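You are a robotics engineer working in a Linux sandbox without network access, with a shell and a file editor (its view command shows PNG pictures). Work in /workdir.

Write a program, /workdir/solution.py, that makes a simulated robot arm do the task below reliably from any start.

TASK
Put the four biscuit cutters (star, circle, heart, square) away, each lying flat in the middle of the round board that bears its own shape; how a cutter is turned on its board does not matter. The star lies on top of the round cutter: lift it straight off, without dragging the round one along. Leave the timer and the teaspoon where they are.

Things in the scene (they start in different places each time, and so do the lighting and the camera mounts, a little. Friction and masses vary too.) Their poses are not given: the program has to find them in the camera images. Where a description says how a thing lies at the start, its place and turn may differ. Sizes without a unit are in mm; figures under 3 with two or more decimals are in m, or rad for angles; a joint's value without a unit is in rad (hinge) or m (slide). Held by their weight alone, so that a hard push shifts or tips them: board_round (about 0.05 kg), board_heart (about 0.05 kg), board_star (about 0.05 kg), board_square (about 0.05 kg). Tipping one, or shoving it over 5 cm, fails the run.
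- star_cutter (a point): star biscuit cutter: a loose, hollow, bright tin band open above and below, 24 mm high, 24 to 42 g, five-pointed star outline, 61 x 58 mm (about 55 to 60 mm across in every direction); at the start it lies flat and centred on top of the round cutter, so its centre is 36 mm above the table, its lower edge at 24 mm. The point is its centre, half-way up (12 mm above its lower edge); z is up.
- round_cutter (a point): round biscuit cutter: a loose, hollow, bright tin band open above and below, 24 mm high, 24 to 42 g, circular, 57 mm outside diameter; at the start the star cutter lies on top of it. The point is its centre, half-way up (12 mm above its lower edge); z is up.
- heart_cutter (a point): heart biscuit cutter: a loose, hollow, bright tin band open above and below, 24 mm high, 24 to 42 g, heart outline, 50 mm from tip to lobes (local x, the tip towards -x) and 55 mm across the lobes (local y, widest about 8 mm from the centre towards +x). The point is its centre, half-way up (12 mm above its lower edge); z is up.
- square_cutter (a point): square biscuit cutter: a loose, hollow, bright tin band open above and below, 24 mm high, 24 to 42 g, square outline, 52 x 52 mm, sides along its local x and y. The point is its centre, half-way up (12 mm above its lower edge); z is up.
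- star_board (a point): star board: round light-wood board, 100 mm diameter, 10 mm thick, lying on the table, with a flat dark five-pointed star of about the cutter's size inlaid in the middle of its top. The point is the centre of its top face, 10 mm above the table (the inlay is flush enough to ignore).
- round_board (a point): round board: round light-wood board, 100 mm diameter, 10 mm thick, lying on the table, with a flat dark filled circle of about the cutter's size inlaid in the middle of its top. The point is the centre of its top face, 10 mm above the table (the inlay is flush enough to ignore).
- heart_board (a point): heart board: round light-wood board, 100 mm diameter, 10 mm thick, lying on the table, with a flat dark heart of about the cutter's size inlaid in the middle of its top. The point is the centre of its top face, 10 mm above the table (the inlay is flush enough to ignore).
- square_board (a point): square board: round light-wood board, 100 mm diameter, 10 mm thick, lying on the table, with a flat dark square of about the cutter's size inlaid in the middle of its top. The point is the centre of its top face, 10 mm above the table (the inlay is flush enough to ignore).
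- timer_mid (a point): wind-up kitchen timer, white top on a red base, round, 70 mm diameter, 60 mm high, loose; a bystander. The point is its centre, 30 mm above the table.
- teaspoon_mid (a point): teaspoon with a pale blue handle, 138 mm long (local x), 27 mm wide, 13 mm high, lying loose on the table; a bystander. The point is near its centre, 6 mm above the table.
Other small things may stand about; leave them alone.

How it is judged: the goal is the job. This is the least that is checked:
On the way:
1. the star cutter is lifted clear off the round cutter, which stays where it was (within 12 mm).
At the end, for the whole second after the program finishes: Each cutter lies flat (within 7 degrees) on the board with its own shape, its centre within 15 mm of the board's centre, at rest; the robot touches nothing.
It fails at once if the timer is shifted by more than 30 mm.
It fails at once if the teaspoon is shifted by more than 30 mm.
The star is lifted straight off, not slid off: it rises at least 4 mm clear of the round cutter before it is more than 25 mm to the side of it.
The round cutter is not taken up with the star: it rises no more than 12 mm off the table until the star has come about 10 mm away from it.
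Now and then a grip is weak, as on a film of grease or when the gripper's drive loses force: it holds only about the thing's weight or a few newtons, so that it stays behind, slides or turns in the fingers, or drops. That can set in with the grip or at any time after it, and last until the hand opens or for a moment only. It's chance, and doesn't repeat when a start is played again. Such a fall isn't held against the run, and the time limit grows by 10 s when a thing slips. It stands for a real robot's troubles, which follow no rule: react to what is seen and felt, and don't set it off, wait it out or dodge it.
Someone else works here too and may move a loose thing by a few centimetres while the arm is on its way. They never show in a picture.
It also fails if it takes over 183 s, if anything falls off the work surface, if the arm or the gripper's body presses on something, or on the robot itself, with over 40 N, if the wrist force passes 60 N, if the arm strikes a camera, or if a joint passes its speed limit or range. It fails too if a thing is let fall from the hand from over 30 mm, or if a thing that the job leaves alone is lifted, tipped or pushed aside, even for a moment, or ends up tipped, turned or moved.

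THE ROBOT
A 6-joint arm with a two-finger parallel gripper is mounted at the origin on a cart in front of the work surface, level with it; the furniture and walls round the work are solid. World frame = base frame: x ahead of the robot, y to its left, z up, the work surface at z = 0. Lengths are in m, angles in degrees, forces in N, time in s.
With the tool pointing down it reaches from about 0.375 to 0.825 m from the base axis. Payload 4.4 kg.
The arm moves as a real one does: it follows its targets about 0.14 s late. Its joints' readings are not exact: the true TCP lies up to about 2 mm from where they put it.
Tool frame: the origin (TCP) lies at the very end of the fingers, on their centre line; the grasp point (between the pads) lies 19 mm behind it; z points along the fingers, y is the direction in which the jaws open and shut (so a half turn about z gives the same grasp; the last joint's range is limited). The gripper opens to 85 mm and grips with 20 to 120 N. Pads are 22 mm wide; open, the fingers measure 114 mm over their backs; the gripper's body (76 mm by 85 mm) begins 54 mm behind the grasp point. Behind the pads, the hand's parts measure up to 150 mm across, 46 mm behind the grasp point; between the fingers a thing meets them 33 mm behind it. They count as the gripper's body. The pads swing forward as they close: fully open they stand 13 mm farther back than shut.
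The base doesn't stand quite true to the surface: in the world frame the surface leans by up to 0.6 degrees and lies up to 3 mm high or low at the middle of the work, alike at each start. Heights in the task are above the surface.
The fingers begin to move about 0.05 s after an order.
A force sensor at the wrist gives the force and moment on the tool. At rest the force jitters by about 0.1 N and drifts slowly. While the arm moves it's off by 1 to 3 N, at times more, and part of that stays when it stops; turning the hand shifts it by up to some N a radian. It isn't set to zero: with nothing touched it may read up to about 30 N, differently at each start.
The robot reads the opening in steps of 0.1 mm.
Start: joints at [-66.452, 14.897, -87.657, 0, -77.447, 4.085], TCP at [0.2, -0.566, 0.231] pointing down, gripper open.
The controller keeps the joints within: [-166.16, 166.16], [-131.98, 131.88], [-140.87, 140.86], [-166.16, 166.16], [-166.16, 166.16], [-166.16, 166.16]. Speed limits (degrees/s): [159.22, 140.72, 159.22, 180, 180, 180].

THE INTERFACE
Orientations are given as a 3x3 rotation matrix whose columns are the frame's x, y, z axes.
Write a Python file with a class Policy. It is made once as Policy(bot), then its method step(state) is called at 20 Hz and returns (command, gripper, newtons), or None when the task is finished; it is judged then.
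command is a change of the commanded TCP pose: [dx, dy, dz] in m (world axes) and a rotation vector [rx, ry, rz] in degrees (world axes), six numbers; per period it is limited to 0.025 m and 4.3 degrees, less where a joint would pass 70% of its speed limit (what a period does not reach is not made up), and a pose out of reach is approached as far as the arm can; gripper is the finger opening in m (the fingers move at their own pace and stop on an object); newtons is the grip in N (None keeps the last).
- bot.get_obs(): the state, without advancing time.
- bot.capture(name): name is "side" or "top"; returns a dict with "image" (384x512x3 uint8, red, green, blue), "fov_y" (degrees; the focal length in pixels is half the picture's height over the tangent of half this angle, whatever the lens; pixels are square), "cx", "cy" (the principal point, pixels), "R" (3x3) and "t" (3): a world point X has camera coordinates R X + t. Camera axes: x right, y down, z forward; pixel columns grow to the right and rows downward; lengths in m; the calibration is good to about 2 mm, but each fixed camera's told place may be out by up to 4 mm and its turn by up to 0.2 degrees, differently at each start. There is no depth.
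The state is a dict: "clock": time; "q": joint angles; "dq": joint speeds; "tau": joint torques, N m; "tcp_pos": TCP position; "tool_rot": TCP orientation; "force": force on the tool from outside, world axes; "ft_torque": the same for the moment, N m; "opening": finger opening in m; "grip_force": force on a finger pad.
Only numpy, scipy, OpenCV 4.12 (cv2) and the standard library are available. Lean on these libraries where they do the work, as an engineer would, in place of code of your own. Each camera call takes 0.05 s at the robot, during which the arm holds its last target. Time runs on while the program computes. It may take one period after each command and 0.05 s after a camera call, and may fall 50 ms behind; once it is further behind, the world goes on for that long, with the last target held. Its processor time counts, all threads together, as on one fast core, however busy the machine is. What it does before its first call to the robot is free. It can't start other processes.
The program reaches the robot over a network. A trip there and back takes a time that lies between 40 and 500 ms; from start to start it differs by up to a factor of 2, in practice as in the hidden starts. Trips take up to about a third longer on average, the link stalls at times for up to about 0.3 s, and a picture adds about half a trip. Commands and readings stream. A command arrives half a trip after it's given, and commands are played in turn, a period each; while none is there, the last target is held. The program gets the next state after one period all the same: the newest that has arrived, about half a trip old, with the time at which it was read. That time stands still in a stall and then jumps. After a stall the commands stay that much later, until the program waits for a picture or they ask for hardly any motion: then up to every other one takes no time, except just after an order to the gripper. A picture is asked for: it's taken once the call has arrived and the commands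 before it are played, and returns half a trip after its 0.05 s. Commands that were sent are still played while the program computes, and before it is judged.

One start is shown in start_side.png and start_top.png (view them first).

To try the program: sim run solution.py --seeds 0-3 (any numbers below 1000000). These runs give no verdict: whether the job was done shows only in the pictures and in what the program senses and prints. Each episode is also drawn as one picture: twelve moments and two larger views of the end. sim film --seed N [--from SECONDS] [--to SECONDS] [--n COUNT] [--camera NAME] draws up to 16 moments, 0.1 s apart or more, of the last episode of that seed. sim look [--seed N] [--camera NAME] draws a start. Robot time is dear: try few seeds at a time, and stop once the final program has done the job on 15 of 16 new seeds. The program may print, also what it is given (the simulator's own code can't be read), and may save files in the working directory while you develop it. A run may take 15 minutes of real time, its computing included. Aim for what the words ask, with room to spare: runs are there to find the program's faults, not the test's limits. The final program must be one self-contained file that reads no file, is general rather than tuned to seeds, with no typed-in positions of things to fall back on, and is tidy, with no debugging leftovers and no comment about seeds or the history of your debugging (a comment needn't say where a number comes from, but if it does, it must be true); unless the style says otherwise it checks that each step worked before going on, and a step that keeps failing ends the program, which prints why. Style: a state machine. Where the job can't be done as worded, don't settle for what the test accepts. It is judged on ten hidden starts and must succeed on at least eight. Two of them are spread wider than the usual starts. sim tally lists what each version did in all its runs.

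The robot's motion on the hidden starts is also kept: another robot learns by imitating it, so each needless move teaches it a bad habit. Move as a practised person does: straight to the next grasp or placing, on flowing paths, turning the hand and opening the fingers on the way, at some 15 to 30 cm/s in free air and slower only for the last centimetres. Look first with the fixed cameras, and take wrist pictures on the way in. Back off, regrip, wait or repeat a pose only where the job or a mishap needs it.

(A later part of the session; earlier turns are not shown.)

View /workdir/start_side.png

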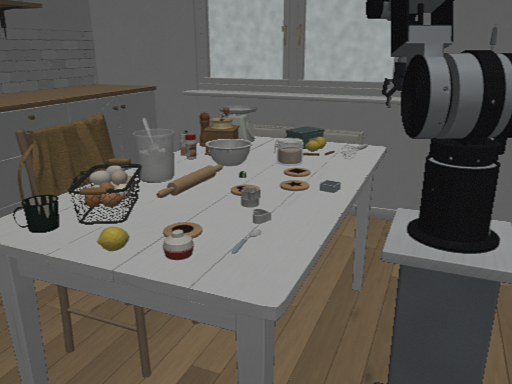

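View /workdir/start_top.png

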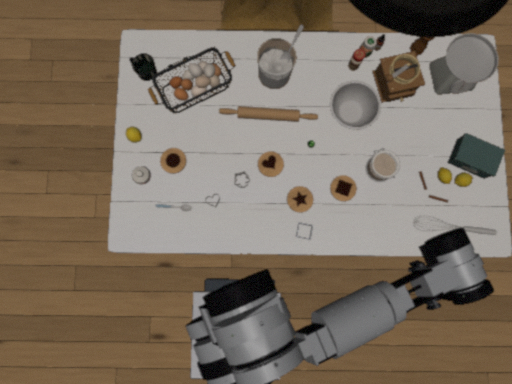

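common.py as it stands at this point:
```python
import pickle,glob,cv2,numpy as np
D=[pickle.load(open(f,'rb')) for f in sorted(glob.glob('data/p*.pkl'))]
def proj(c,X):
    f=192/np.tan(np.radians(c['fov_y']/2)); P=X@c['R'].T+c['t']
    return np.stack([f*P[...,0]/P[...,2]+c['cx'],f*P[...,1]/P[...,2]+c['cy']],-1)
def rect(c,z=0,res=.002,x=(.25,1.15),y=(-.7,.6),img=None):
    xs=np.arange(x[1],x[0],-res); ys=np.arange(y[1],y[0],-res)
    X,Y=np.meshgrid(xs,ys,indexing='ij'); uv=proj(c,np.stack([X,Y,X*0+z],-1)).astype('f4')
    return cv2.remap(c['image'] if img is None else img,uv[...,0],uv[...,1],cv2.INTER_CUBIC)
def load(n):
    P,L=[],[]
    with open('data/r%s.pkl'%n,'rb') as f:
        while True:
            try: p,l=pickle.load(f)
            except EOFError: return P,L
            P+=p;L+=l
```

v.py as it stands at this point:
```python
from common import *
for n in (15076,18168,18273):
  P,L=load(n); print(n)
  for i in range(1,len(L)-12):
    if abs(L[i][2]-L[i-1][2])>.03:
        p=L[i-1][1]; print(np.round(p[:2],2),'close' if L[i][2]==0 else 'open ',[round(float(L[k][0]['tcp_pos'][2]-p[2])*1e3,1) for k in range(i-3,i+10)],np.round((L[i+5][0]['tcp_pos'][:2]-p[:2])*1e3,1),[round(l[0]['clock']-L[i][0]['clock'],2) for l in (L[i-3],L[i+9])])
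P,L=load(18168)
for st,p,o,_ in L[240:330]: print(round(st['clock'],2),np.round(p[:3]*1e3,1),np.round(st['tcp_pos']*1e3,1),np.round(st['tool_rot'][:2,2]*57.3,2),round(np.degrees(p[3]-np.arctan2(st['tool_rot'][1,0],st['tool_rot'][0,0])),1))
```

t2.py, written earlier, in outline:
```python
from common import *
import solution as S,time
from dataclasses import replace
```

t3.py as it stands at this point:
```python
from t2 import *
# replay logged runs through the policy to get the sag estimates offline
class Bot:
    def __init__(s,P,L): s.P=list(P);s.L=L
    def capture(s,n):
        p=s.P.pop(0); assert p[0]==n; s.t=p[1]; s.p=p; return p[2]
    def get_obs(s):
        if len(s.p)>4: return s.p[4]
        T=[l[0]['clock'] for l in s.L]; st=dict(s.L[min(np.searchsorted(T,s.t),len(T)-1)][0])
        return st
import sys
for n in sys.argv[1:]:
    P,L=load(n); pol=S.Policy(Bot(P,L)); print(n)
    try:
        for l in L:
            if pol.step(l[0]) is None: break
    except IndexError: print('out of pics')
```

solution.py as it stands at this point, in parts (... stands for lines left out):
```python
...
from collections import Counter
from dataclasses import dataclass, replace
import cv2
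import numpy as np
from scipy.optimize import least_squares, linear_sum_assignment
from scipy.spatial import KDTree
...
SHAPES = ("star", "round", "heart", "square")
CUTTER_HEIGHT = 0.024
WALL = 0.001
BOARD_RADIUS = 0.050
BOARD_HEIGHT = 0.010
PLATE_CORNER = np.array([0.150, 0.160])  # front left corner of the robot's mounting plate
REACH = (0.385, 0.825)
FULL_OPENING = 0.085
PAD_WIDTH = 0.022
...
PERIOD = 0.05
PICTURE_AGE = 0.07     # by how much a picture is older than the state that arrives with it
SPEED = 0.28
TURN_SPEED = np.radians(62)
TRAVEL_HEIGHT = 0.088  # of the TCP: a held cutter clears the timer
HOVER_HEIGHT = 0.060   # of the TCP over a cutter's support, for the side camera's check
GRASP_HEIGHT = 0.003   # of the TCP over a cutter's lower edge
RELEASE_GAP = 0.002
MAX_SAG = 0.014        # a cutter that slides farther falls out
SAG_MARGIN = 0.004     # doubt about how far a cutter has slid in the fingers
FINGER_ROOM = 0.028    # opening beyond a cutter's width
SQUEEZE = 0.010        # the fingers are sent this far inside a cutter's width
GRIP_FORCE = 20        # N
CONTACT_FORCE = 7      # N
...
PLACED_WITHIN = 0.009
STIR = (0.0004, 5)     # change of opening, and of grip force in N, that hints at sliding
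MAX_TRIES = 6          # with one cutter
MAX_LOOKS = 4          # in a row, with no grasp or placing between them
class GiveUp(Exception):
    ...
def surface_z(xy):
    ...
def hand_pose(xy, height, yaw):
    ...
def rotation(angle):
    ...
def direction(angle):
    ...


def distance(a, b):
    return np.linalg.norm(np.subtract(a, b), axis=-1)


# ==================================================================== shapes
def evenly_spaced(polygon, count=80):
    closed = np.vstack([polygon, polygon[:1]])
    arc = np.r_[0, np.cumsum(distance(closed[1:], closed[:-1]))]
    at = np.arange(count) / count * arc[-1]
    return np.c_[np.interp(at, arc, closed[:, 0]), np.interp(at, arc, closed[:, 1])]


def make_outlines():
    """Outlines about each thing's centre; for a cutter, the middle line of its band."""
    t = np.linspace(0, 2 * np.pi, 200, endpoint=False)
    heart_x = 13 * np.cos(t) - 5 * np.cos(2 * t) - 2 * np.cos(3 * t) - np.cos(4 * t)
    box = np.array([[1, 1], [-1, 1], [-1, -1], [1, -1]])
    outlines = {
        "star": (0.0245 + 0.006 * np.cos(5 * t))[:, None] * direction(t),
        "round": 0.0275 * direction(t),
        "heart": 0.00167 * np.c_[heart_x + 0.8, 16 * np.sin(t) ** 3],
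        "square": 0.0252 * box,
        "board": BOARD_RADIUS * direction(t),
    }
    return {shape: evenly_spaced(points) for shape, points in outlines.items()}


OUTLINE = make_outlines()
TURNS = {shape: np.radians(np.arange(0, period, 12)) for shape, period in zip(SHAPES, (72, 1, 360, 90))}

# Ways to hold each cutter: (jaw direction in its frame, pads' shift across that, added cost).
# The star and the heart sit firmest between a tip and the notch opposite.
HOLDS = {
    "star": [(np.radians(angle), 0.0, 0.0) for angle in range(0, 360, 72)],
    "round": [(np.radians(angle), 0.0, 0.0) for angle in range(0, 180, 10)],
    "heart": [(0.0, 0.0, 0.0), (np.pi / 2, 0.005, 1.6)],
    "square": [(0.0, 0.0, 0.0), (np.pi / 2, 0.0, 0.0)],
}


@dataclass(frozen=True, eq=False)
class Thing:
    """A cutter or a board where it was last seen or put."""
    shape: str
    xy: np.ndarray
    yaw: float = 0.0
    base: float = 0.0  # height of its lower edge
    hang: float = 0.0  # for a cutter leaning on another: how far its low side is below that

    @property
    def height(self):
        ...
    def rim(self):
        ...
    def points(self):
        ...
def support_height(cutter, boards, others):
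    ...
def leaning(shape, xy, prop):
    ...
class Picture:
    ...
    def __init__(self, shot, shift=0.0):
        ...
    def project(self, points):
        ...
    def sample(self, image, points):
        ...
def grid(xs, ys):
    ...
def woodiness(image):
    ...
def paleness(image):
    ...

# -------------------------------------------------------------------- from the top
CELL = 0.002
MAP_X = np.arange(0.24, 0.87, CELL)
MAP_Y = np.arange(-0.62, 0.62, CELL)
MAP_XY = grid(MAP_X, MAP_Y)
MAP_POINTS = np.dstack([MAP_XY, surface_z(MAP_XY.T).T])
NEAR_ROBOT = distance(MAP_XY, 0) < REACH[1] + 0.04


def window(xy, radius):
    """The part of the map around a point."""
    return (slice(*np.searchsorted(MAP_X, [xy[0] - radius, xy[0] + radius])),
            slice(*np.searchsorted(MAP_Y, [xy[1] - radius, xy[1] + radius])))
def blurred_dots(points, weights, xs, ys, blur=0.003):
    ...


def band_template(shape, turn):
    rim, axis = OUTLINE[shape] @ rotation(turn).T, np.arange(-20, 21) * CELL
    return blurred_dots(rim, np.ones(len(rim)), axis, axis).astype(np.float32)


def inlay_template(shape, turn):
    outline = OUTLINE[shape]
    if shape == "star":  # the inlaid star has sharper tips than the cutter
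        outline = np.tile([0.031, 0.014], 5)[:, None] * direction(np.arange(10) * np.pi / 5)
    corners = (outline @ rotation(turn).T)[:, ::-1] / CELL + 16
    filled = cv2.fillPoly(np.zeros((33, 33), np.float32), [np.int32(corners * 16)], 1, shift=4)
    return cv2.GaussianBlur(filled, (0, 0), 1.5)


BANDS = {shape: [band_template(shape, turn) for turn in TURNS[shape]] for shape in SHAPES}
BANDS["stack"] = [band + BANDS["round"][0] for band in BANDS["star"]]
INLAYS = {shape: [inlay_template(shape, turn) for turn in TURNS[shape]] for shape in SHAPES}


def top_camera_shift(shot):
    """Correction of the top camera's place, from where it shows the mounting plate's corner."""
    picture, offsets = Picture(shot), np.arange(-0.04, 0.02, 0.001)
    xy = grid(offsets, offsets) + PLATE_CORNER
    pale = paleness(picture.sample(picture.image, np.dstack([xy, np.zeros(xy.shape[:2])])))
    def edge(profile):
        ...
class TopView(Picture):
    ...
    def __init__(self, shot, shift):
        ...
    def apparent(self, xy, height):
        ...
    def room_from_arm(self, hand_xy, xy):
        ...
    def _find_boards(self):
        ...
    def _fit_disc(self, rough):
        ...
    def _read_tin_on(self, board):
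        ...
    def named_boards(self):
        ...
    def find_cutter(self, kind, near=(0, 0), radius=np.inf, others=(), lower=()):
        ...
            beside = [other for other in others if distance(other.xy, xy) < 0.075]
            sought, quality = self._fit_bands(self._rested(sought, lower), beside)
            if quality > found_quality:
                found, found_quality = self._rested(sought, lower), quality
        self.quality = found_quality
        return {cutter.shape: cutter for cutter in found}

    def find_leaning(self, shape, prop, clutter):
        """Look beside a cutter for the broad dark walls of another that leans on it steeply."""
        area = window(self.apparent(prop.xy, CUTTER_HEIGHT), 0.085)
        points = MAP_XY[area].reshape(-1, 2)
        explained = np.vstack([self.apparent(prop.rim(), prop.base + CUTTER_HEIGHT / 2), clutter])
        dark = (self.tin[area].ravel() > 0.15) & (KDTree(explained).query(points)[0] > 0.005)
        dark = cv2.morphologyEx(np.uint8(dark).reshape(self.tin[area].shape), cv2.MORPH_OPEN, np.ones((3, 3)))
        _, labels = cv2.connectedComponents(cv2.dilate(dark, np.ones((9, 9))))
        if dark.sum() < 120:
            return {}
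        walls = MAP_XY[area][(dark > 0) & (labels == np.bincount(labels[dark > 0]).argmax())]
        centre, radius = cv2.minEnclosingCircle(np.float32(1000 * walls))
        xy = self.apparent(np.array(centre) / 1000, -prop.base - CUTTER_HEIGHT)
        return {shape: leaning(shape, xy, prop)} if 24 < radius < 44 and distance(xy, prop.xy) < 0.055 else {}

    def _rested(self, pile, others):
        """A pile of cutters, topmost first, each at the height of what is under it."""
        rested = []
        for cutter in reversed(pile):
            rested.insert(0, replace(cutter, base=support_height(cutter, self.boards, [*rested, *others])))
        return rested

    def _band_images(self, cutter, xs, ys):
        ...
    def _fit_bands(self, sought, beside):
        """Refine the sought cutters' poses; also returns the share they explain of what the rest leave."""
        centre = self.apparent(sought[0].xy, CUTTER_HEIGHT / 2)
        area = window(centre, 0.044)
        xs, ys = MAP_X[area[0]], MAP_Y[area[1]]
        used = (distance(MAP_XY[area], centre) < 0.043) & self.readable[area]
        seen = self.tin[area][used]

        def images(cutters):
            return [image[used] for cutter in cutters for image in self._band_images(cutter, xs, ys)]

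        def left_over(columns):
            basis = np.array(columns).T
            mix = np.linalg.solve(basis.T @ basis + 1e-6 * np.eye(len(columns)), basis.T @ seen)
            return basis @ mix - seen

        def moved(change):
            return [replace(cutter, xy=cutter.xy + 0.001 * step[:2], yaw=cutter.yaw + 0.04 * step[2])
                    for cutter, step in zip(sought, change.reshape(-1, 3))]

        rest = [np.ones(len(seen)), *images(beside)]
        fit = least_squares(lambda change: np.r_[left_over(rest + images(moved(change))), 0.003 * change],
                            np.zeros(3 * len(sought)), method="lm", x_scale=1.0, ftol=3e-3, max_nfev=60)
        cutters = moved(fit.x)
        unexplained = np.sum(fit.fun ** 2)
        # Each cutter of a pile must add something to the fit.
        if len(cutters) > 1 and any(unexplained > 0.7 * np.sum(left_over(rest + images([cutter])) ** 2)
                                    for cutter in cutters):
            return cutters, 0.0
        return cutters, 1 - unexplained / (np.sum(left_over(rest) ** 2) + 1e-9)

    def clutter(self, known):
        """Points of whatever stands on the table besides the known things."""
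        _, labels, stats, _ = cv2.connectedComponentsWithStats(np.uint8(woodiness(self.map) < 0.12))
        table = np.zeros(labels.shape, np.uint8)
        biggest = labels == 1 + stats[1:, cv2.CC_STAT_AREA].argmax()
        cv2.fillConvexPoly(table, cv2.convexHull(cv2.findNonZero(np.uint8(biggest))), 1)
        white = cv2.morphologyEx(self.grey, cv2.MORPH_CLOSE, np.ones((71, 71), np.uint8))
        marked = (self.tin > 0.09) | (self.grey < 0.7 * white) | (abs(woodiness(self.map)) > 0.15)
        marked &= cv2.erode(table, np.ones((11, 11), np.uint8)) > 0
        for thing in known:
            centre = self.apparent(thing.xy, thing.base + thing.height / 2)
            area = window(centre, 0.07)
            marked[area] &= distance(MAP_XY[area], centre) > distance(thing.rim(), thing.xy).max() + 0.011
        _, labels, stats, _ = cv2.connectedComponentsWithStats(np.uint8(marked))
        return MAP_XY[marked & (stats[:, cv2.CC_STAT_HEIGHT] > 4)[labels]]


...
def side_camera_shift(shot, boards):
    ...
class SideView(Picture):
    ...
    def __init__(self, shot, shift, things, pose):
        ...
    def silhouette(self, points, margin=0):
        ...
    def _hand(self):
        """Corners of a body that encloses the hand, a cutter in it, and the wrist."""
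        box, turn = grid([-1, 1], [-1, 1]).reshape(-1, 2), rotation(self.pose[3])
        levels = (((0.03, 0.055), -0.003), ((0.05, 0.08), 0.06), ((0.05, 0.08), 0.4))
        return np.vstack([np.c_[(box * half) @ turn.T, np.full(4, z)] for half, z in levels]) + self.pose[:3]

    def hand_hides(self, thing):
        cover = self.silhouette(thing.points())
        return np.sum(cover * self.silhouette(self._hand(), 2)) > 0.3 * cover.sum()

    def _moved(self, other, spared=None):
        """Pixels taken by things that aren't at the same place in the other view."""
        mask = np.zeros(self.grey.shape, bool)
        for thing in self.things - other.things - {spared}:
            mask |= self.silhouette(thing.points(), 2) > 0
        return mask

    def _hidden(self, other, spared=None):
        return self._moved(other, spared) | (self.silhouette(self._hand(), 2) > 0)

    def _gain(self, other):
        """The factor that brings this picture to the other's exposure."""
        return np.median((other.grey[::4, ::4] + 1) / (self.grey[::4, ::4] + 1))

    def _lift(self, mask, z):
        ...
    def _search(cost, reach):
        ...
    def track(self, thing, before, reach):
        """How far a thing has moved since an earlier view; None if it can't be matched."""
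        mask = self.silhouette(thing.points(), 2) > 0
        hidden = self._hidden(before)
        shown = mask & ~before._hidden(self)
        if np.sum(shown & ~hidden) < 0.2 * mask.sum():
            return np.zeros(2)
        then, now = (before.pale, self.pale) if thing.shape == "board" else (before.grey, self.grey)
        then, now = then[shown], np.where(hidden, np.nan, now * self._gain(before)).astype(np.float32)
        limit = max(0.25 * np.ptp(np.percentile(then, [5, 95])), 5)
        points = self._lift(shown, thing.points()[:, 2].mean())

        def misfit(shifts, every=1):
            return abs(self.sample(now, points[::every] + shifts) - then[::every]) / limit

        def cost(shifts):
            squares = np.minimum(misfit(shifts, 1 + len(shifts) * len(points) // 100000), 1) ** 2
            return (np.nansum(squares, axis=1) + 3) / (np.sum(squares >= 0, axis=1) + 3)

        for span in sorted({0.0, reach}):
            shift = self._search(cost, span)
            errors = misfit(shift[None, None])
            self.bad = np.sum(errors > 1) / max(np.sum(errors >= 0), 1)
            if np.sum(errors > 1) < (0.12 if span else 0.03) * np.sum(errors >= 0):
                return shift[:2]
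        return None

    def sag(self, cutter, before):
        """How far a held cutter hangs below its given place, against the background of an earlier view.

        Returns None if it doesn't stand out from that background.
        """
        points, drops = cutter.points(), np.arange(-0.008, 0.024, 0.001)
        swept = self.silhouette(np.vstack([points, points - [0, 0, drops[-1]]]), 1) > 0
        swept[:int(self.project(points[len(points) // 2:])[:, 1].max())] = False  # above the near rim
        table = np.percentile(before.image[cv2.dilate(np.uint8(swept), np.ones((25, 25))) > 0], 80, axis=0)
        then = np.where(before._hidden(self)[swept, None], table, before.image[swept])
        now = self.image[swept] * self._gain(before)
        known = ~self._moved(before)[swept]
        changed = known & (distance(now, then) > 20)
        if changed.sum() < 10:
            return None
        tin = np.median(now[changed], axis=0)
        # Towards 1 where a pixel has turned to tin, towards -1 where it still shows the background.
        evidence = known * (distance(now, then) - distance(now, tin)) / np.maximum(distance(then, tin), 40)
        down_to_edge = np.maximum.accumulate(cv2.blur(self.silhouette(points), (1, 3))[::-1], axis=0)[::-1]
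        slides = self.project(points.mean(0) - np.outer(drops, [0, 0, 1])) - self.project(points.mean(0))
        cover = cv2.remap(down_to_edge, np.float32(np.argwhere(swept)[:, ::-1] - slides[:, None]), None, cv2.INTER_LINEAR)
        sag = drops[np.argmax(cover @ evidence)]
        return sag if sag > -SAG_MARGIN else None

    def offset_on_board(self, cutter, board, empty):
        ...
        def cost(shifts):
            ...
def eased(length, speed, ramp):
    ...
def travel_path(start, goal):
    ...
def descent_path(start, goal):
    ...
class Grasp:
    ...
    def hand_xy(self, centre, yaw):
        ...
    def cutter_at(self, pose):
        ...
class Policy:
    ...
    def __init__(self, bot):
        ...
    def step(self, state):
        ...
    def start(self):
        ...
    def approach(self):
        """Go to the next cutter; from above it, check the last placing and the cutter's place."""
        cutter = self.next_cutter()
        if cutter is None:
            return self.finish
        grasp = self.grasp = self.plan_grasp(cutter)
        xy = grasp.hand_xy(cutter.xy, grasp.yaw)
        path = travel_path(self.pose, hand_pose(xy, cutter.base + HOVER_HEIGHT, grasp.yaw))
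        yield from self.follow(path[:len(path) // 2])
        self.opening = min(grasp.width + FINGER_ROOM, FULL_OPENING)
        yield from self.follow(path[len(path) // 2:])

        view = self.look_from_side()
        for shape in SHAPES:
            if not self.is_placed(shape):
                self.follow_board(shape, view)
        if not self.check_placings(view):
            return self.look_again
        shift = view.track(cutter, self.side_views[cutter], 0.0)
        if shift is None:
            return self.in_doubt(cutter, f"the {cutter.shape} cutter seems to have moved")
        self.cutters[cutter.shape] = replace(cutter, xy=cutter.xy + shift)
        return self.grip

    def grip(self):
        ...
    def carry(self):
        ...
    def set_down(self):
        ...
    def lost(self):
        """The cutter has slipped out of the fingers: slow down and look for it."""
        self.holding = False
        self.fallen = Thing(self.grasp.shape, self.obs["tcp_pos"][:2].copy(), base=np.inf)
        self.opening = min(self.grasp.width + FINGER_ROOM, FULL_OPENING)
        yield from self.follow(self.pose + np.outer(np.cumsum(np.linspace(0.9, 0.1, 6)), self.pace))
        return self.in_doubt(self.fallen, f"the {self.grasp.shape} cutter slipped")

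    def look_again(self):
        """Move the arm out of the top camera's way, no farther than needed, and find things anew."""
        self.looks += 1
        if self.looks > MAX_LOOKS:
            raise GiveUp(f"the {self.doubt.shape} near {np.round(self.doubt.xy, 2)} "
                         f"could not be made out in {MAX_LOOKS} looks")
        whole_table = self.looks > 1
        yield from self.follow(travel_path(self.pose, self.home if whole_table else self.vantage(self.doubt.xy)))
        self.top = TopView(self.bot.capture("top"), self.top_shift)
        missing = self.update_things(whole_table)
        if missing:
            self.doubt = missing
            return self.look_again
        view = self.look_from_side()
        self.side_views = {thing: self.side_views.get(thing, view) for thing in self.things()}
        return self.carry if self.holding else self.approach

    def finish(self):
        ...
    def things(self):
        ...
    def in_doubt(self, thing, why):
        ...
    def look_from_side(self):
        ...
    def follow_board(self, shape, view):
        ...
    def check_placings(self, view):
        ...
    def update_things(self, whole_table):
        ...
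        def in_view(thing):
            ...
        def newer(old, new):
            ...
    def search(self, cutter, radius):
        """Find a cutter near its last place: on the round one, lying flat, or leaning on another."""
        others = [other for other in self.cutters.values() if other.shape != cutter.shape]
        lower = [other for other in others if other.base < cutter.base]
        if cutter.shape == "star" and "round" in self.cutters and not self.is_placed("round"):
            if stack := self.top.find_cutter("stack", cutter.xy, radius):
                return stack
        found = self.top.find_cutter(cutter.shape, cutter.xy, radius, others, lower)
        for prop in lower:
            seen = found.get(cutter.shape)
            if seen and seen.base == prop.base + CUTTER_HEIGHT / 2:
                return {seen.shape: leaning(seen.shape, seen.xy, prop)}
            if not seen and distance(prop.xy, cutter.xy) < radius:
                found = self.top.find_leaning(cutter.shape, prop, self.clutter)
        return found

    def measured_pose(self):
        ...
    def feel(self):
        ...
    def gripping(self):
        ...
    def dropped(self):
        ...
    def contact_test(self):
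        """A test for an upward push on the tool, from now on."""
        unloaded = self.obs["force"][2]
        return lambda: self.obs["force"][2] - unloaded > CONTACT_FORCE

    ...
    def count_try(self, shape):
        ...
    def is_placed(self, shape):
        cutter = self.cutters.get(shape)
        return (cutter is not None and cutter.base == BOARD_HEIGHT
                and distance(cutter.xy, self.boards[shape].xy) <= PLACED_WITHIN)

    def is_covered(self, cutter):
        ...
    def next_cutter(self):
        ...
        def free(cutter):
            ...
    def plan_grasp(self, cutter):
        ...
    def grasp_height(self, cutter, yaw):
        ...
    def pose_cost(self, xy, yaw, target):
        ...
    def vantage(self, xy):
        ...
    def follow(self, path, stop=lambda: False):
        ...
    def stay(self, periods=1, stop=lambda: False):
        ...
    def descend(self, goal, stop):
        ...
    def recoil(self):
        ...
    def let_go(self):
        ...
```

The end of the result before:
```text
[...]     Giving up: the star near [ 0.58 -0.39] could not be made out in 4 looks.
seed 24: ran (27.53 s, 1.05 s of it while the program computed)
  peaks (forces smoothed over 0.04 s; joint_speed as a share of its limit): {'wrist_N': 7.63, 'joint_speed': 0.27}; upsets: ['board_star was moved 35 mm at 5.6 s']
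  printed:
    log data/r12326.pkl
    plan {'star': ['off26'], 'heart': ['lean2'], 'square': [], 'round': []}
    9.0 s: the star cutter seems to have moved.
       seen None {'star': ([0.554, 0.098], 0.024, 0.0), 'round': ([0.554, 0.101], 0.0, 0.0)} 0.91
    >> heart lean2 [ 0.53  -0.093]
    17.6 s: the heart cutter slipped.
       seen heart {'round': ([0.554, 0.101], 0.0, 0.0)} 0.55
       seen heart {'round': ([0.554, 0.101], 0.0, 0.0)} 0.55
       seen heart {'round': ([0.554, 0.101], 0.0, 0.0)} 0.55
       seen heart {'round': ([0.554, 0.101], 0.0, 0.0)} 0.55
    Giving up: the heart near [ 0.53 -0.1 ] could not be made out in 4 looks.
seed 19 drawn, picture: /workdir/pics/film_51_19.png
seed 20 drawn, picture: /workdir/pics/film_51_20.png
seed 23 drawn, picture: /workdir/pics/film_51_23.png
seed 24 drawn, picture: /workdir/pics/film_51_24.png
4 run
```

```bash
cd /workdir; cat > v.py <<'E'
from common import *
import solution as S
ims=[]
for n,xy in ((36008,(.65,.14)),(60857,(.578,-.39)),(12326,(.53,-.093)),(16371,(.47,-.33))):
    P,L=load(n); tops=[p for p in P if p[0]=='top']; sh=S.top_camera_shift(tops[0][2]); v=S.TopView(tops[1 if n==16371 else -1][2],sh)
    if n==36008: xy=v.named_boards()['star'].xy; xy=S.TopView(tops[0][2],sh).named_boards()['star'].xy
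    a=S.window(xy,.09); m=v.map[a][:88,:88]; t=np.clip(v.tin[a][:88,:88]*500,0,255)
    ims.append(cv2.resize(np.vstack([m[::-1,::-1,::-1],np.dstack([t[::-1,::-1]]*3)]).astype('u1'),None,fx=4,fy=4,interpolation=cv2.INTER_CUBIC))
cv2.imwrite('pics/a.png',np.hstack(ims))
P,L=load(12326); s=[p for p in P if p[0]=='side']
cv2.imwrite('pics/b.png',np.hstack([cv2.resize(p[2]['image'][150:250,170:310,::-1],None,fx=4,fy=4,interpolation=cv2.INTER_CUBIC) for p in (s[0],s[2],s[3])]))
E
python3 v.py
```

View /workdir/pics/a.png

View /workdir/pics/b.png

View /workdir/pics/film_51_20.png

```text
Traceback (most recent call last):
  File "/workdir/v.py", line 6, in <module>
    if n==36008: xy=v.named_boards()['star'].xy; xy=S.TopView(tops[0][2],sh).named_boards()['star'].xy
                    ~~~~~~~~~~~~~~^^
  File "/workdir/solution.py", line 321, in named_boards
    likeness[i, j] = max(cv2.matchTemplate(dark, inlay, cv2.TM_CCOEFF_NORMED).max()
                     ~~~^^^^^^^^^^^^^^^^^^^^^^^^^^^^^^^^^^^^^^^^^^^^^^^^^^^^^^^^^^^
  File "/workdir/solution.py", line 321, in <genexpr>
    likeness[i, j] = max(cv2.matchTemplate(dark, inlay, cv2.TM_CCOEFF_NORMED).max()
                         ~~~~~~~~~~~~~~~~~^^^^^^^^^^^^^^^^^^^^^^^^^^^^^^^^^^^
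cv2.error: OpenCV(4.12.0) /io/opencv/modules/imgproc/src/templmatch.cpp:1179: error: (-215:Assertion failed) _img.size().height <= _templ.size().height && _img.size().width <= _templ.size().width in function 'matchTemplate'
```

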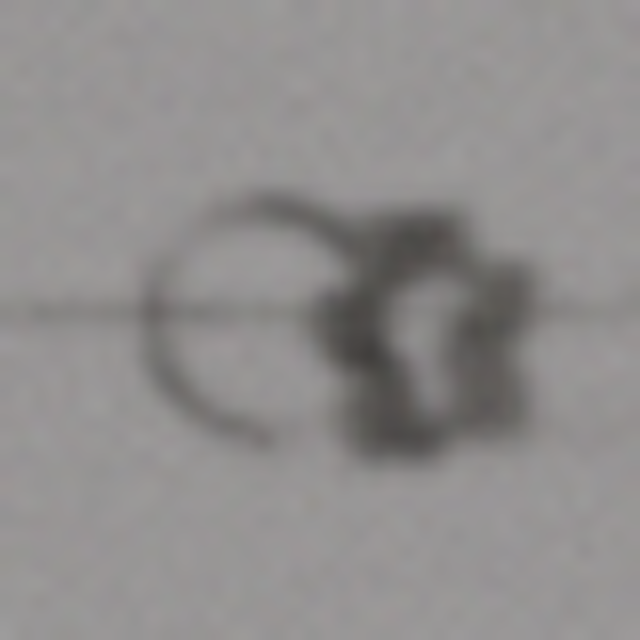

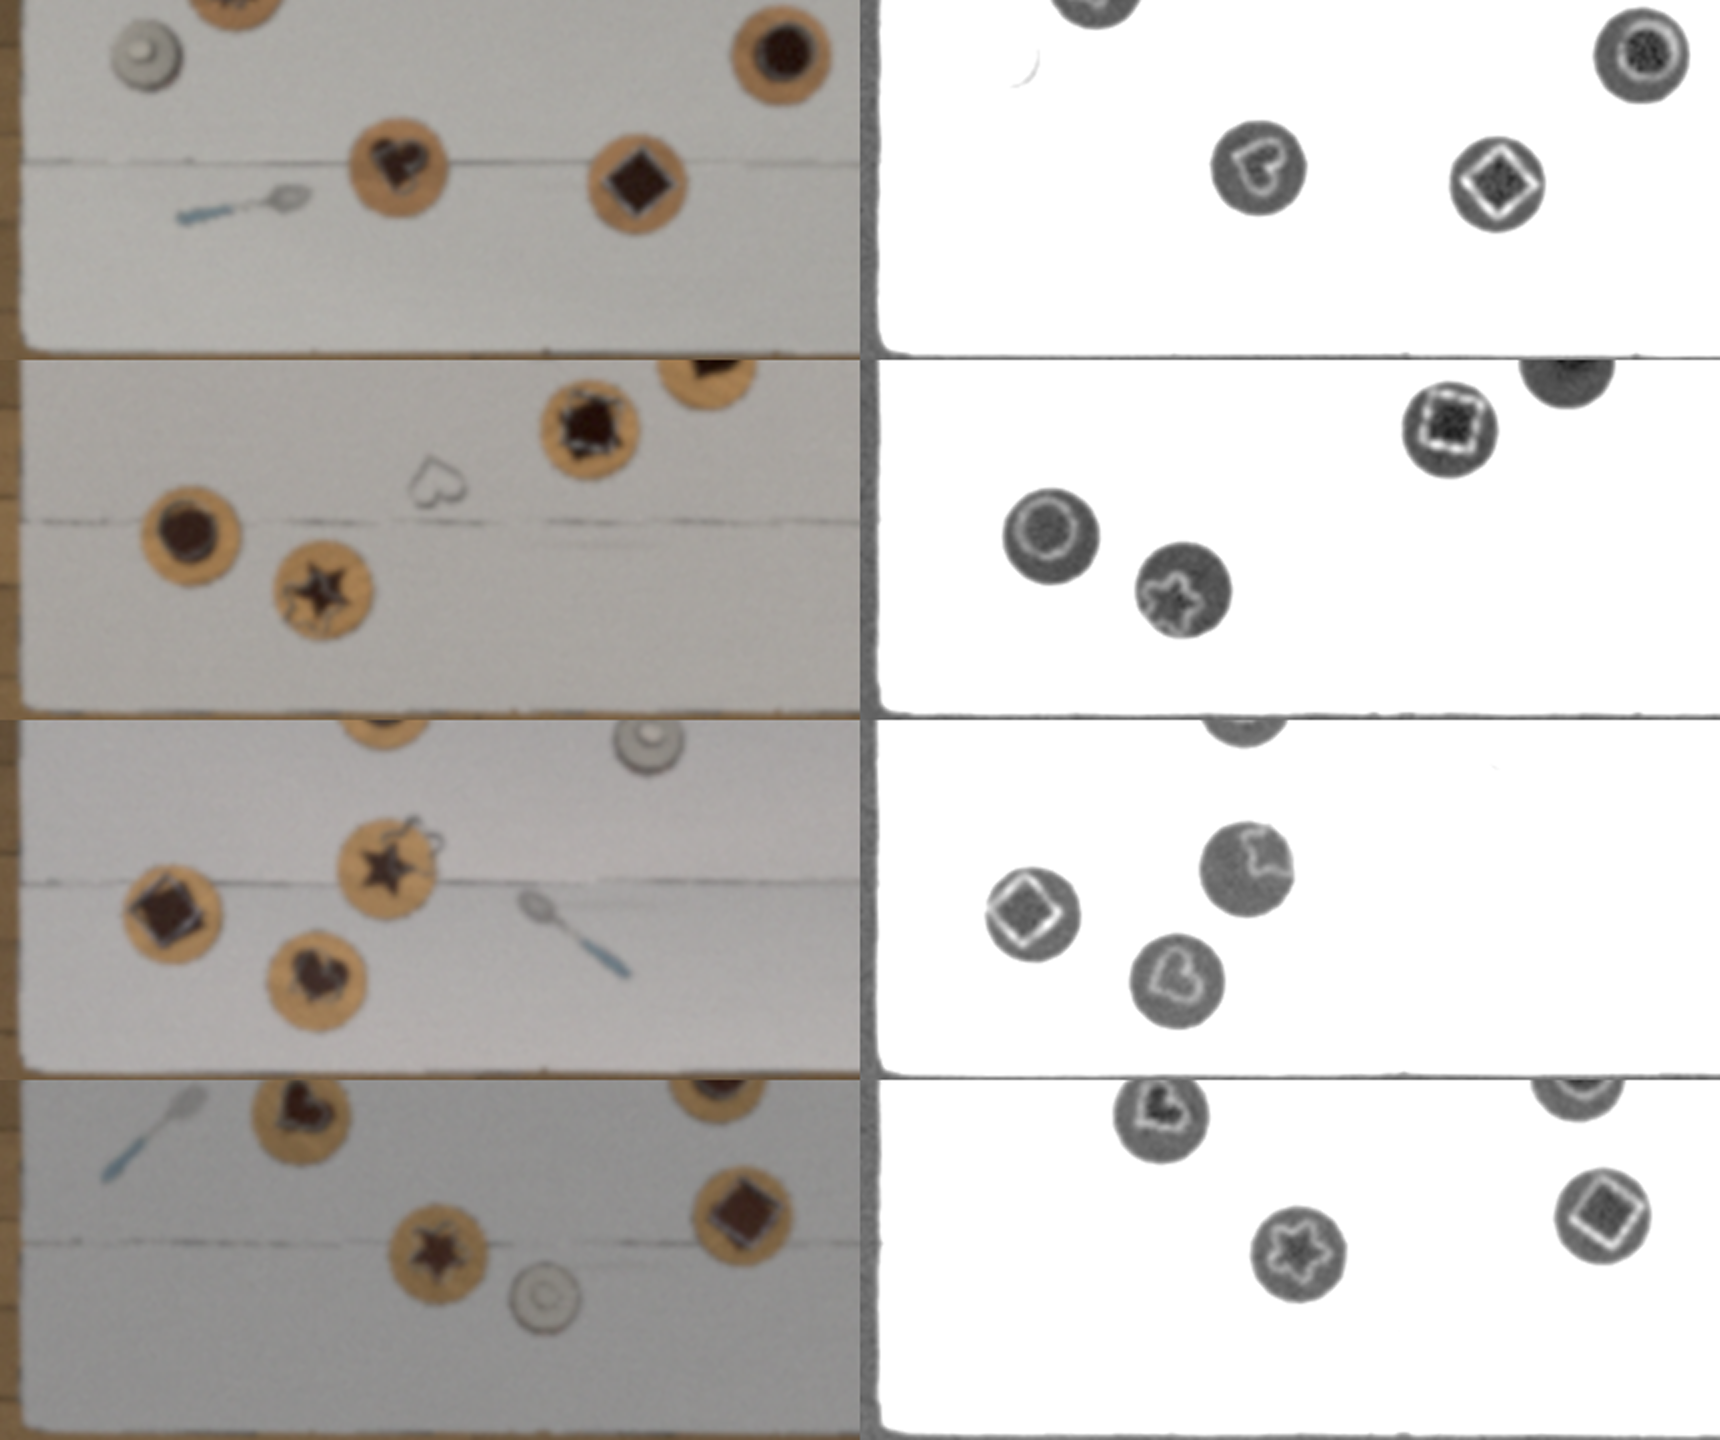

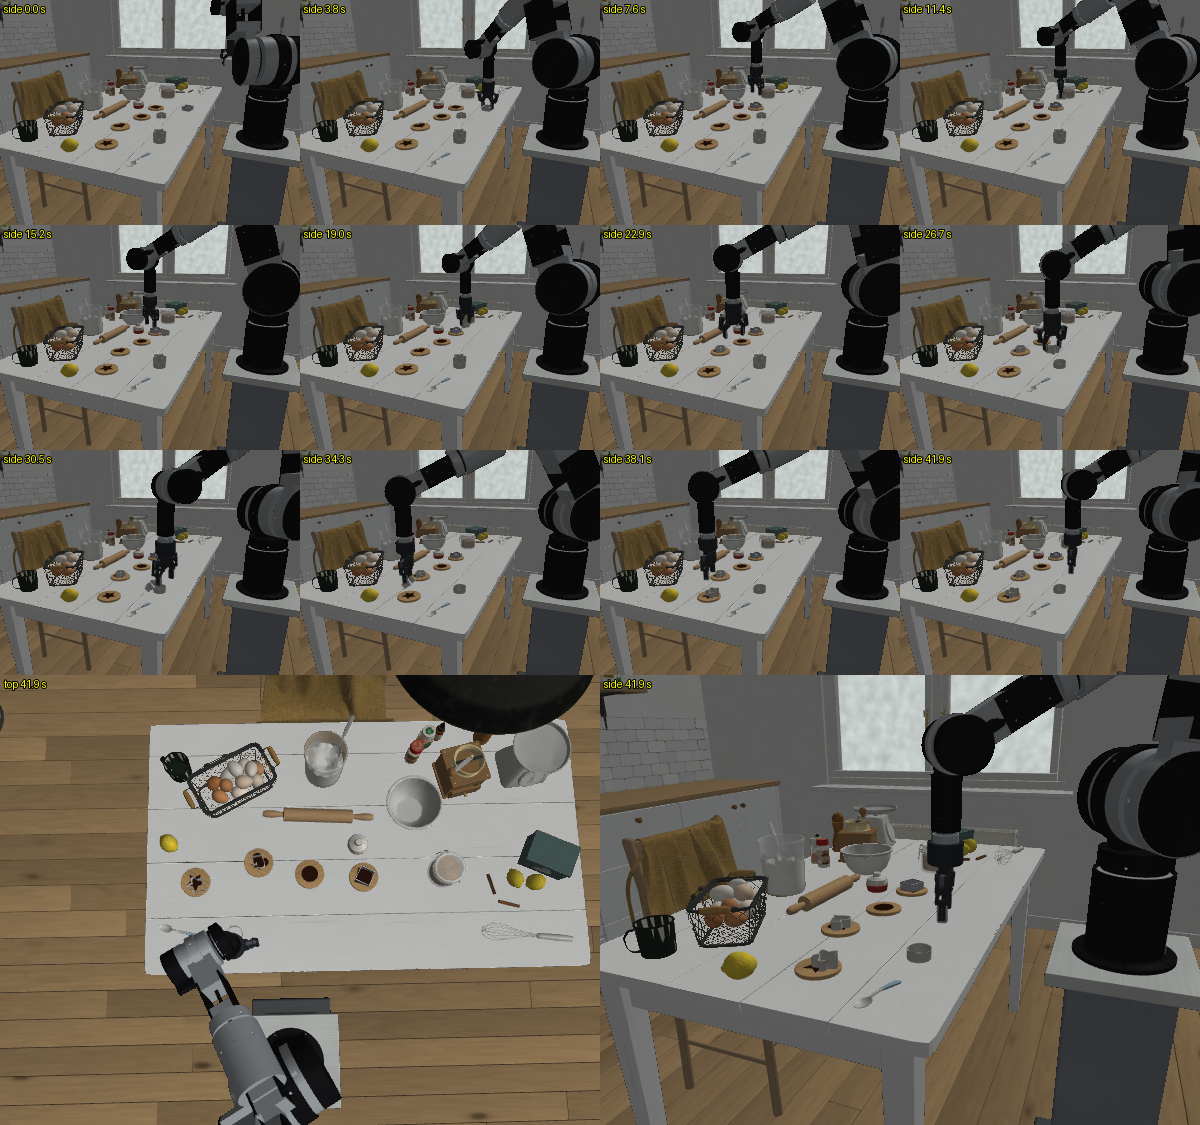

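```bash
cd /workdir; sed -i "s/xy=v.named_boards()\['star'\].xy; //" v.py; python3 v.py; cat > t6.py <<'E'
from common import *
import solution as S,re
src=open('solution.py').read().replace("        # Each cutter of a pile must","        if len(cutters)>1: print('   share',np.round([(np.sum(left_over(rest + images([c])) ** 2)-unexplained)/np.sum(left_over(rest)**2) for c in cutters],2),round(1-unexplained/np.sum(left_over(rest)**2),2))\n        # Each cutter of a pile must")
G={};import types,sys;m=types.ModuleType('m');sys.modules['m']=m;exec(src,m.__dict__)
for d in D: v=m.TopView(d['top'],m.top_camera_shift(d['top'])); v.find_cutter('stack')
for n,k,xy in ((36008,-1,(.574,.308)),(47203,3,(.493,-.097)),(16097,2,(.41,.36)),(60857,-1,(.58,-.38))):
    P,L=load(n); tops=[p for p in P if p[0]=='top']; print(n,len(tops))
    if k<len(tops): m.TopView(tops[k][2],m.top_camera_shift(tops[0][2])).find_cutter('stack',xy,.02)
E
python3 t6.py
```

View /workdir/pics/a.png

View /workdir/pics/b.png

```text
   share [0.19 0.26] 0.93
   share [0.22 0.27] 0.94
   share [0.28 0.27] 0.94
   share [0.19 0.31] 0.94
   share [0.21 0.27] 0.91
   share [0.19 0.26] 0.92
   share [0.24 0.24] 0.91
   share [0.21 0.25] 0.93
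   share [0.25 0.31] 0.92
   share [0.28 0.29] 0.93
   share [0.18 0.27] 0.93
   share [0.15 0.29] 0.89
   share [0.2  0.22] 0.91
   share [0.28 0.32] 0.93
   share [0.26 0.27] 0.95
   share [0.2  0.26] 0.93
36008 4
   share [0.06 0.64] 0.89
47203 6
   share [0.64 0.04] 0.89
16097 1
60857 5
   share [0.65 0.01] 0.96
```

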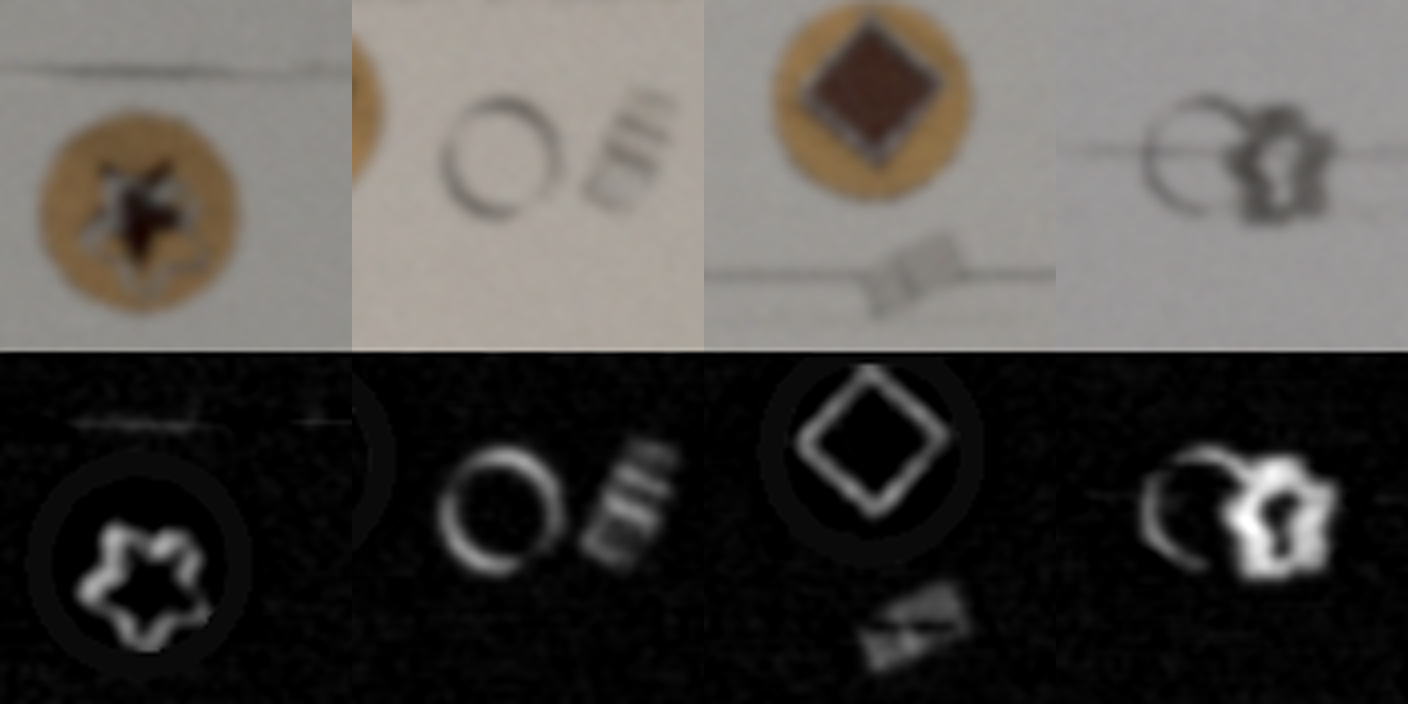

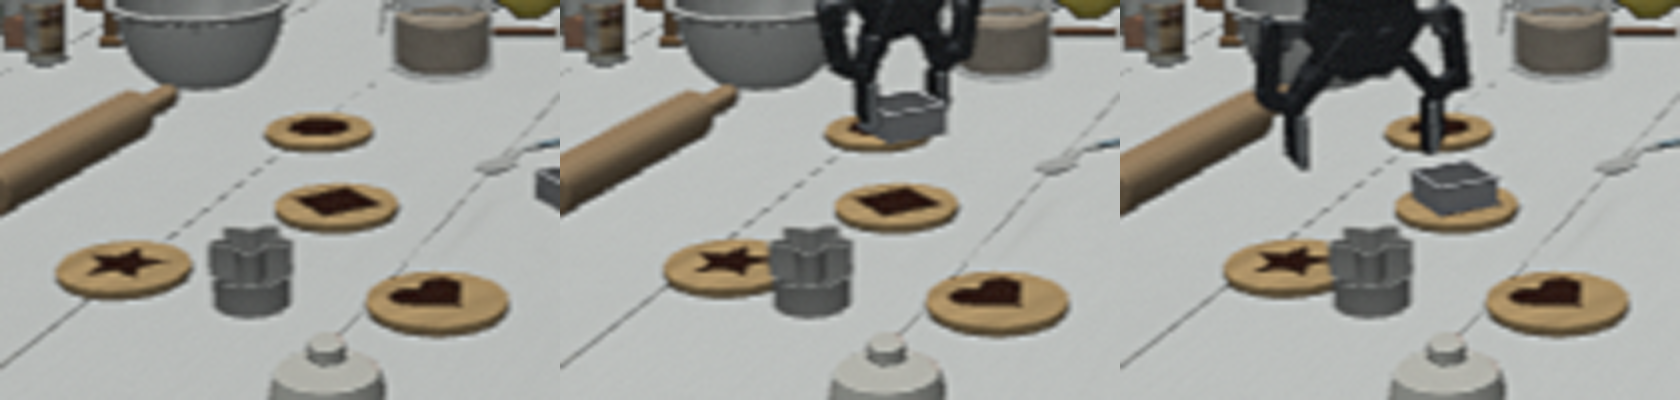

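```bash
cd /workdir; python3 - <<'E'
s=open('solution.py').read()
def rep(a,b):
    global s
    assert s.count(a)==1,a
    s=s.replace(a,b)
a=s.index("        unexplained = np.sum(fit.fun ** 2)"); b=s.index("    def clutter(")
s=s[:a]+'''        total = np.sum(left_over(rest) ** 2) + 1e-9
        share = 1 - np.sum(fit.fun ** 2) / total
        if len(cutters) > 1:  # each cutter of a pile must add to what the other explains alone
            alone = max(1 - np.sum(left_over(rest + images([cutter])) ** 2) / total for cutter in cutters)
            share *= share - alone > 0.1
        return cutters, share

'''+s[b:]
rep("NEAR_ROBOT = distance(MAP_XY, 0) < REACH[1] + 0.04","NEAR_ROBOT = (distance(MAP_XY, 0) < REACH[1] + 0.04) & np.pad(np.ones(np.array(MAP_XY.shape[:2]) - 42, bool), 21)")
rep('''        if cutter.shape == "star" and "round" in self.cutters and not self.is_placed("round"):
''','''        if cutter.shape == "star" and cutter.base >= CUTTER_HEIGHT and "round" in self.cutters:
''')
rep('''                found = self.top.find_leaning(cutter.shape, prop, self.clutter)
        return found
''','''                found = self.top.find_leaning(cutter.shape, prop, self.clutter)
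        return found or self.top.find_standing(cutter.shape, cutter.xy, min(radius, 0.3), others, self.clutter)
''')
rep('on the round one, lying flat, or leaning on another."""','on the round one, flat, leaning on another, or on its side."""')
rep('''    hang: float = 0.0  # for a cutter leaning on another: how far its low side is below that
''','''    hang: float = 0.0  # for a cutter leaning on another: how far its low side is below that
    standing: bool = False  # a cutter on its side; yaw is then the direction of its axis
''')
a=s.index("    def find_leaning("); b=s.index("    def _rested(")
s=s[:a]+'''    def _unexplained(self, area, cutters, clutter):
        """The tin in a part of the map, less the lines of the given cutters and the clutter."""
        known = np.vstack([clutter, *(self.apparent(cutter.rim(), cutter.base + CUTTER_HEIGHT / 2)
                                      for cutter in cutters)])
        return self.tin[area] * (KDTree(known).query(MAP_XY[area], distance_upper_bound=0.006)[0] > 0.005)

    def find_leaning(self, shape, prop, clutter):
        """Look beside a cutter for the broad dark walls of another that leans on it steeply."""
        area = window(self.apparent(prop.xy, CUTTER_HEIGHT), 0.085)
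        dark = np.uint8(self._unexplained(area, [prop], clutter) > 0.15)
        dark = cv2.morphologyEx(dark, cv2.MORPH_OPEN, np.ones((3, 3)))
        if dark.sum() < 120:
            return {}
        _, labels = cv2.connectedComponents(cv2.dilate(dark, np.ones((9, 9))))
        walls = MAP_XY[area][(dark > 0) & (labels == np.bincount(labels[dark > 0]).argmax())]
        centre, radius = cv2.minEnclosingCircle(np.float32(1000 * walls))
        xy = self.apparent(np.array(centre) / 1000, -prop.base - CUTTER_HEIGHT)
        return {shape: leaning(shape, xy, prop)} if 24 < radius < 44 and distance(xy, prop.xy) < 0.05 else {}

    def find_standing(self, shape, near, radius, others, clutter):
        """Search around a spot for the oblong of a cutter that stands on its side."""
        area = window(near, radius + 0.04)
        tin = np.minimum(self._unexplained(area, others, clutter), 0.15)
        scores = np.array([cv2.matchTemplate(tin, oblong, cv2.TM_CCOEFF_NORMED) for oblong in OBLONGS])
        scores *= cv2.blur(tin, (11, 11))[20:-20, 20:-20] > 0.04
        turn, i, j = np.unravel_index(scores.argmax(), scores.shape)
        self.quality = scores.max()
        if scores.max() < 0.72:
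            return {}
        cutter = Thing(shape, self.apparent(MAP_XY[area][i + 20, j + 20], -0.03), OBLONG_TURNS[turn], standing=True)
        return {shape: replace(cutter, base=support_height(cutter, self.boards, []))}

'''+s[b:]
a=s.index("def inlay_template"); b=s.index("BANDS = {")
s=s[:a]+'''def filled_template(polygon, turn, half_size):
    corners = (polygon @ rotation(turn).T)[:, ::-1] / CELL + half_size
    blank = np.zeros((2 * half_size + 1,) * 2, np.float32)
    return cv2.GaussianBlur(cv2.fillPoly(blank, [np.int32(corners * 16)], 1, shift=4), (0, 0), 1.5)


'''+s[b:]
rep('''INLAYS = {shape: [inlay_template(shape, turn) for turn in TURNS[shape]] for shape in SHAPES}
''','''INLAY_OUTLINE = {**OUTLINE, "star": np.tile([0.031, 0.014], 5)[:, None] * direction(np.arange(10) * np.pi / 5)}
INLAYS = {shape: [filled_template(INLAY_OUTLINE[shape], turn, 16) for turn in TURNS[shape]] for shape in SHAPES}
OBLONG_TURNS = np.radians(np.arange(0, 180, 10))
OBLONGS = [filled_template(BOX * [CUTTER_HEIGHT / 2, 0.027], turn, 20) for turn in OBLONG_TURNS]
''')
rep("    box = np.array([[1, 1], [-1, 1], [-1, -1], [1, -1]])\n","")
rep("0.0252 * box","0.0252 * BOX")
rep("def evenly_spaced(","BOX = np.array([[1, 1], [-1, 1], [-1, -1], [1, -1]])\n\n\ndef evenly_spaced(")
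rep('''        box, turn = grid([-1, 1], [-1, 1]).reshape(-1, 2), rotation(self.pose[3])
''','''        turn = rotation(self.pose[3])
''')
rep("(box * half)","(BOX * half)")
rep('''        shown = mask & ~before._hidden(self)
        if np.sum(shown''','''        shown = mask & ~before._hidden(self)
        if thing.shape == "board":  # it may have slid behind a cutter, or out from behind one
            cutters = self._covered(other for other in self.things if other.shape != "board")
            hidden, shown = hidden | cutters, shown & ~cutters
        if np.sum(shown''')
rep('''    def _moved(self, other, spared=None):
        """Pixels taken by things that aren't at the same place in the other view."""
        mask = np.zeros(self.grey.shape, bool)
        for thing in self.things - other.things - {spared}:
            mask |= self.silhouette(thing.points(), 2) > 0
        return mask

    def _hidden(self, other, spared=None):
        return self._moved(other, spared) | (self.silhouette(self._hand(), 2) > 0)
''','''    def _covered(self, things):
        mask = np.zeros(self.grey.shape, bool)
        for thing in things:
            mask |= self.silhouette(thing.points(), 2) > 0
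        return mask

    def _hidden(self, other, spared=None):
        """Pixels taken by the hand, or by things that aren't at the same place in the other view."""
        return self._covered(self.things - other.things - {spared}) | (self.silhouette(self._hand(), 2) > 0)
''')
rep("~self._moved(before)[swept]","~self._covered(self.things - before.things)[swept]")
rep('''            return self.finish
''','''            return self.finish
        if cutter.standing:
            return self.tip_over
''')
rep('''    def look_again(self):''','''    def tip_over(self):
        """Push a cutter that stands on its side near its top, so that it falls flat where there is room."""
        cutter = self.next_cutter()
        self.count_try(cutter.shape)
        del self.cutters[cutter.shape]
        obstacles = np.vstack([self.clutter, *(other.rim() for other in self.cutters.values())])

        def room(way):
            landing = cutter.xy + 0.04 * way
            return min(distance(obstacles, landing).min(), distance(landing, 0) - REACH[0] + 0.04,
                       distance(obstacles, cutter.xy - 0.035 * way).min() + 0.01)

        way = max((direction(cutter.yaw), -direction(cutter.yaw)), key=room)
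        azimuth = np.arctan2(cutter.xy[1], cutter.xy[0])
        yaw = azimuth + (cutter.yaw - azimuth + np.pi / 2) % np.pi - np.pi / 2
        behind, height = cutter.xy - 0.037 * way, cutter.base + 0.036
        self.opening = 0.0
        yield from self.follow(travel_path(self.pose, hand_pose(behind, cutter.base + 0.075, yaw)))
        if (yield from self.descend(hand_pose(behind, height, yaw), self.contact_test())):
            push = np.outer(eased(0.05, 0.08, 0.3), np.r_[0.05 * way, 0, 0])
            yield from self.follow(self.pose + push, self.contact_test())
        yield from self.recoil()
        self.fallen = Thing(cutter.shape, cutter.xy + 0.04 * way, base=np.inf)
        self.looks = 0
        return self.in_doubt(self.fallen, f"the {cutter.shape} cutter stood on its side and was pushed over")

    def look_again(self):''')
rep("cutter is not None and cutter.base == BOARD_HEIGHT\n","cutter is not None and cutter.base == BOARD_HEIGHT and not cutter.standing\n")
rep('''        """A test for an upward push on the tool, from now on."""
        unloaded = self.obs["force"][2]
        return lambda: self.obs["force"][2] - unloaded > CONTACT_FORCE''','''        """A test for a push on the tool, from now on."""
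        unloaded = self.obs["force"].copy()
        return lambda: distance(self.obs["force"], unloaded) > CONTACT_FORCE''')
open('solution.py','w').write(s)
E
cat > t7.py <<'E'
from t2 import *
for n,xy in ((60857,(.578,-.39)),(12326,(.53,-.093)),(16371,(.47,-.33))):
    P,L=load(n); sh,v0,B,C,q,ss=init(P[0][2],P[1][2]); cl=v0.clutter([*B.values(),*C.values()])
    for p in [p for p in P if p[0]=='top'][1:3]:
        v=S.TopView(p[2],sh); t=T()
        o=[C['round']]+([S.Thing('square',B['square'].xy,C['square'].yaw,.01)] if n==12326 else [])
        r=v.find_standing('star',xy,.15,o,cl); print(n,r,v.quality,T()-t)
for d in D[:8]:
    sh,v,B,C,q,ss=init(d['top'],d['side']); cl=v.clutter([*B.values(),*C.values()]); r=v.find_standing('star',(.55,0),.3,list(C.values()),cl); print(round(v.quality,2),end=' ')
E
python3 t7.py; python3 t3.py 12326 8166 2>&1 | head -20
```

```text
60857 {'star': Thing(shape='star', xy=array([ 0.58046244, -0.43465824]), yaw=np.float64(1.0471975511965976), base=0.0, hang=0.0, standing=True)} 0.88576037 0.014512246000000006
60857 {'star': Thing(shape='star', xy=array([ 0.58046244, -0.43465824]), yaw=np.float64(1.0471975511965976), base=0.0, hang=0.0, standing=True)} 0.88047844 0.014556145999999881
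12326 {} 0.49073017 0.014309004999999875
12326 {'star': Thing(shape='star', xy=array([ 0.47262835, -0.11043128]), yaw=np.float64(0.5235987755982988), base=0.0, hang=0.0, standing=True)} 0.9022061 0.01423731500000014
16371 {} 0.67699534 0.013363945000000044
16371 {} -0.0 0.013804876000000021
0.46 0.41 0.34 0.63 0.58 0.5 0.63 0.47 12326
   sag 0.0 False
12.1 s: the fingers did not get down around the star cutter.
16.7 s: the fingers did not get down around the heart cutter.
Giving up: the heart near [0.56 0.39] could not be made out in 4 looks.
8166
6.2 s: the fingers did not get down around the square cutter.
Traceback (most recent call last):
  File "/workdir/t3.py", line 16, in <module>
    if pol.step(l[0]) is None: break
       ~~~~~~~~^^^^^^
  File "/workdir/solution.py", line 701, in step
    return next(self.state), self.opening, GRIP_FORCE
           ~~~~^^^^^^^^^^^^
  File "/workdir/solution.py", line 869, in look_again
    self.top = TopView(self.bot.capture("top"), self.top_shift)
                       ~~~~~~~~~~~~~~~~^^^^^^^
  File "/workdir/t3.py", line 6, in capture
    p=s.P.pop(0); assert p[0]==n; s.t=p[1]; s.p=p; return p[2]
                         ^^^^^^^
```

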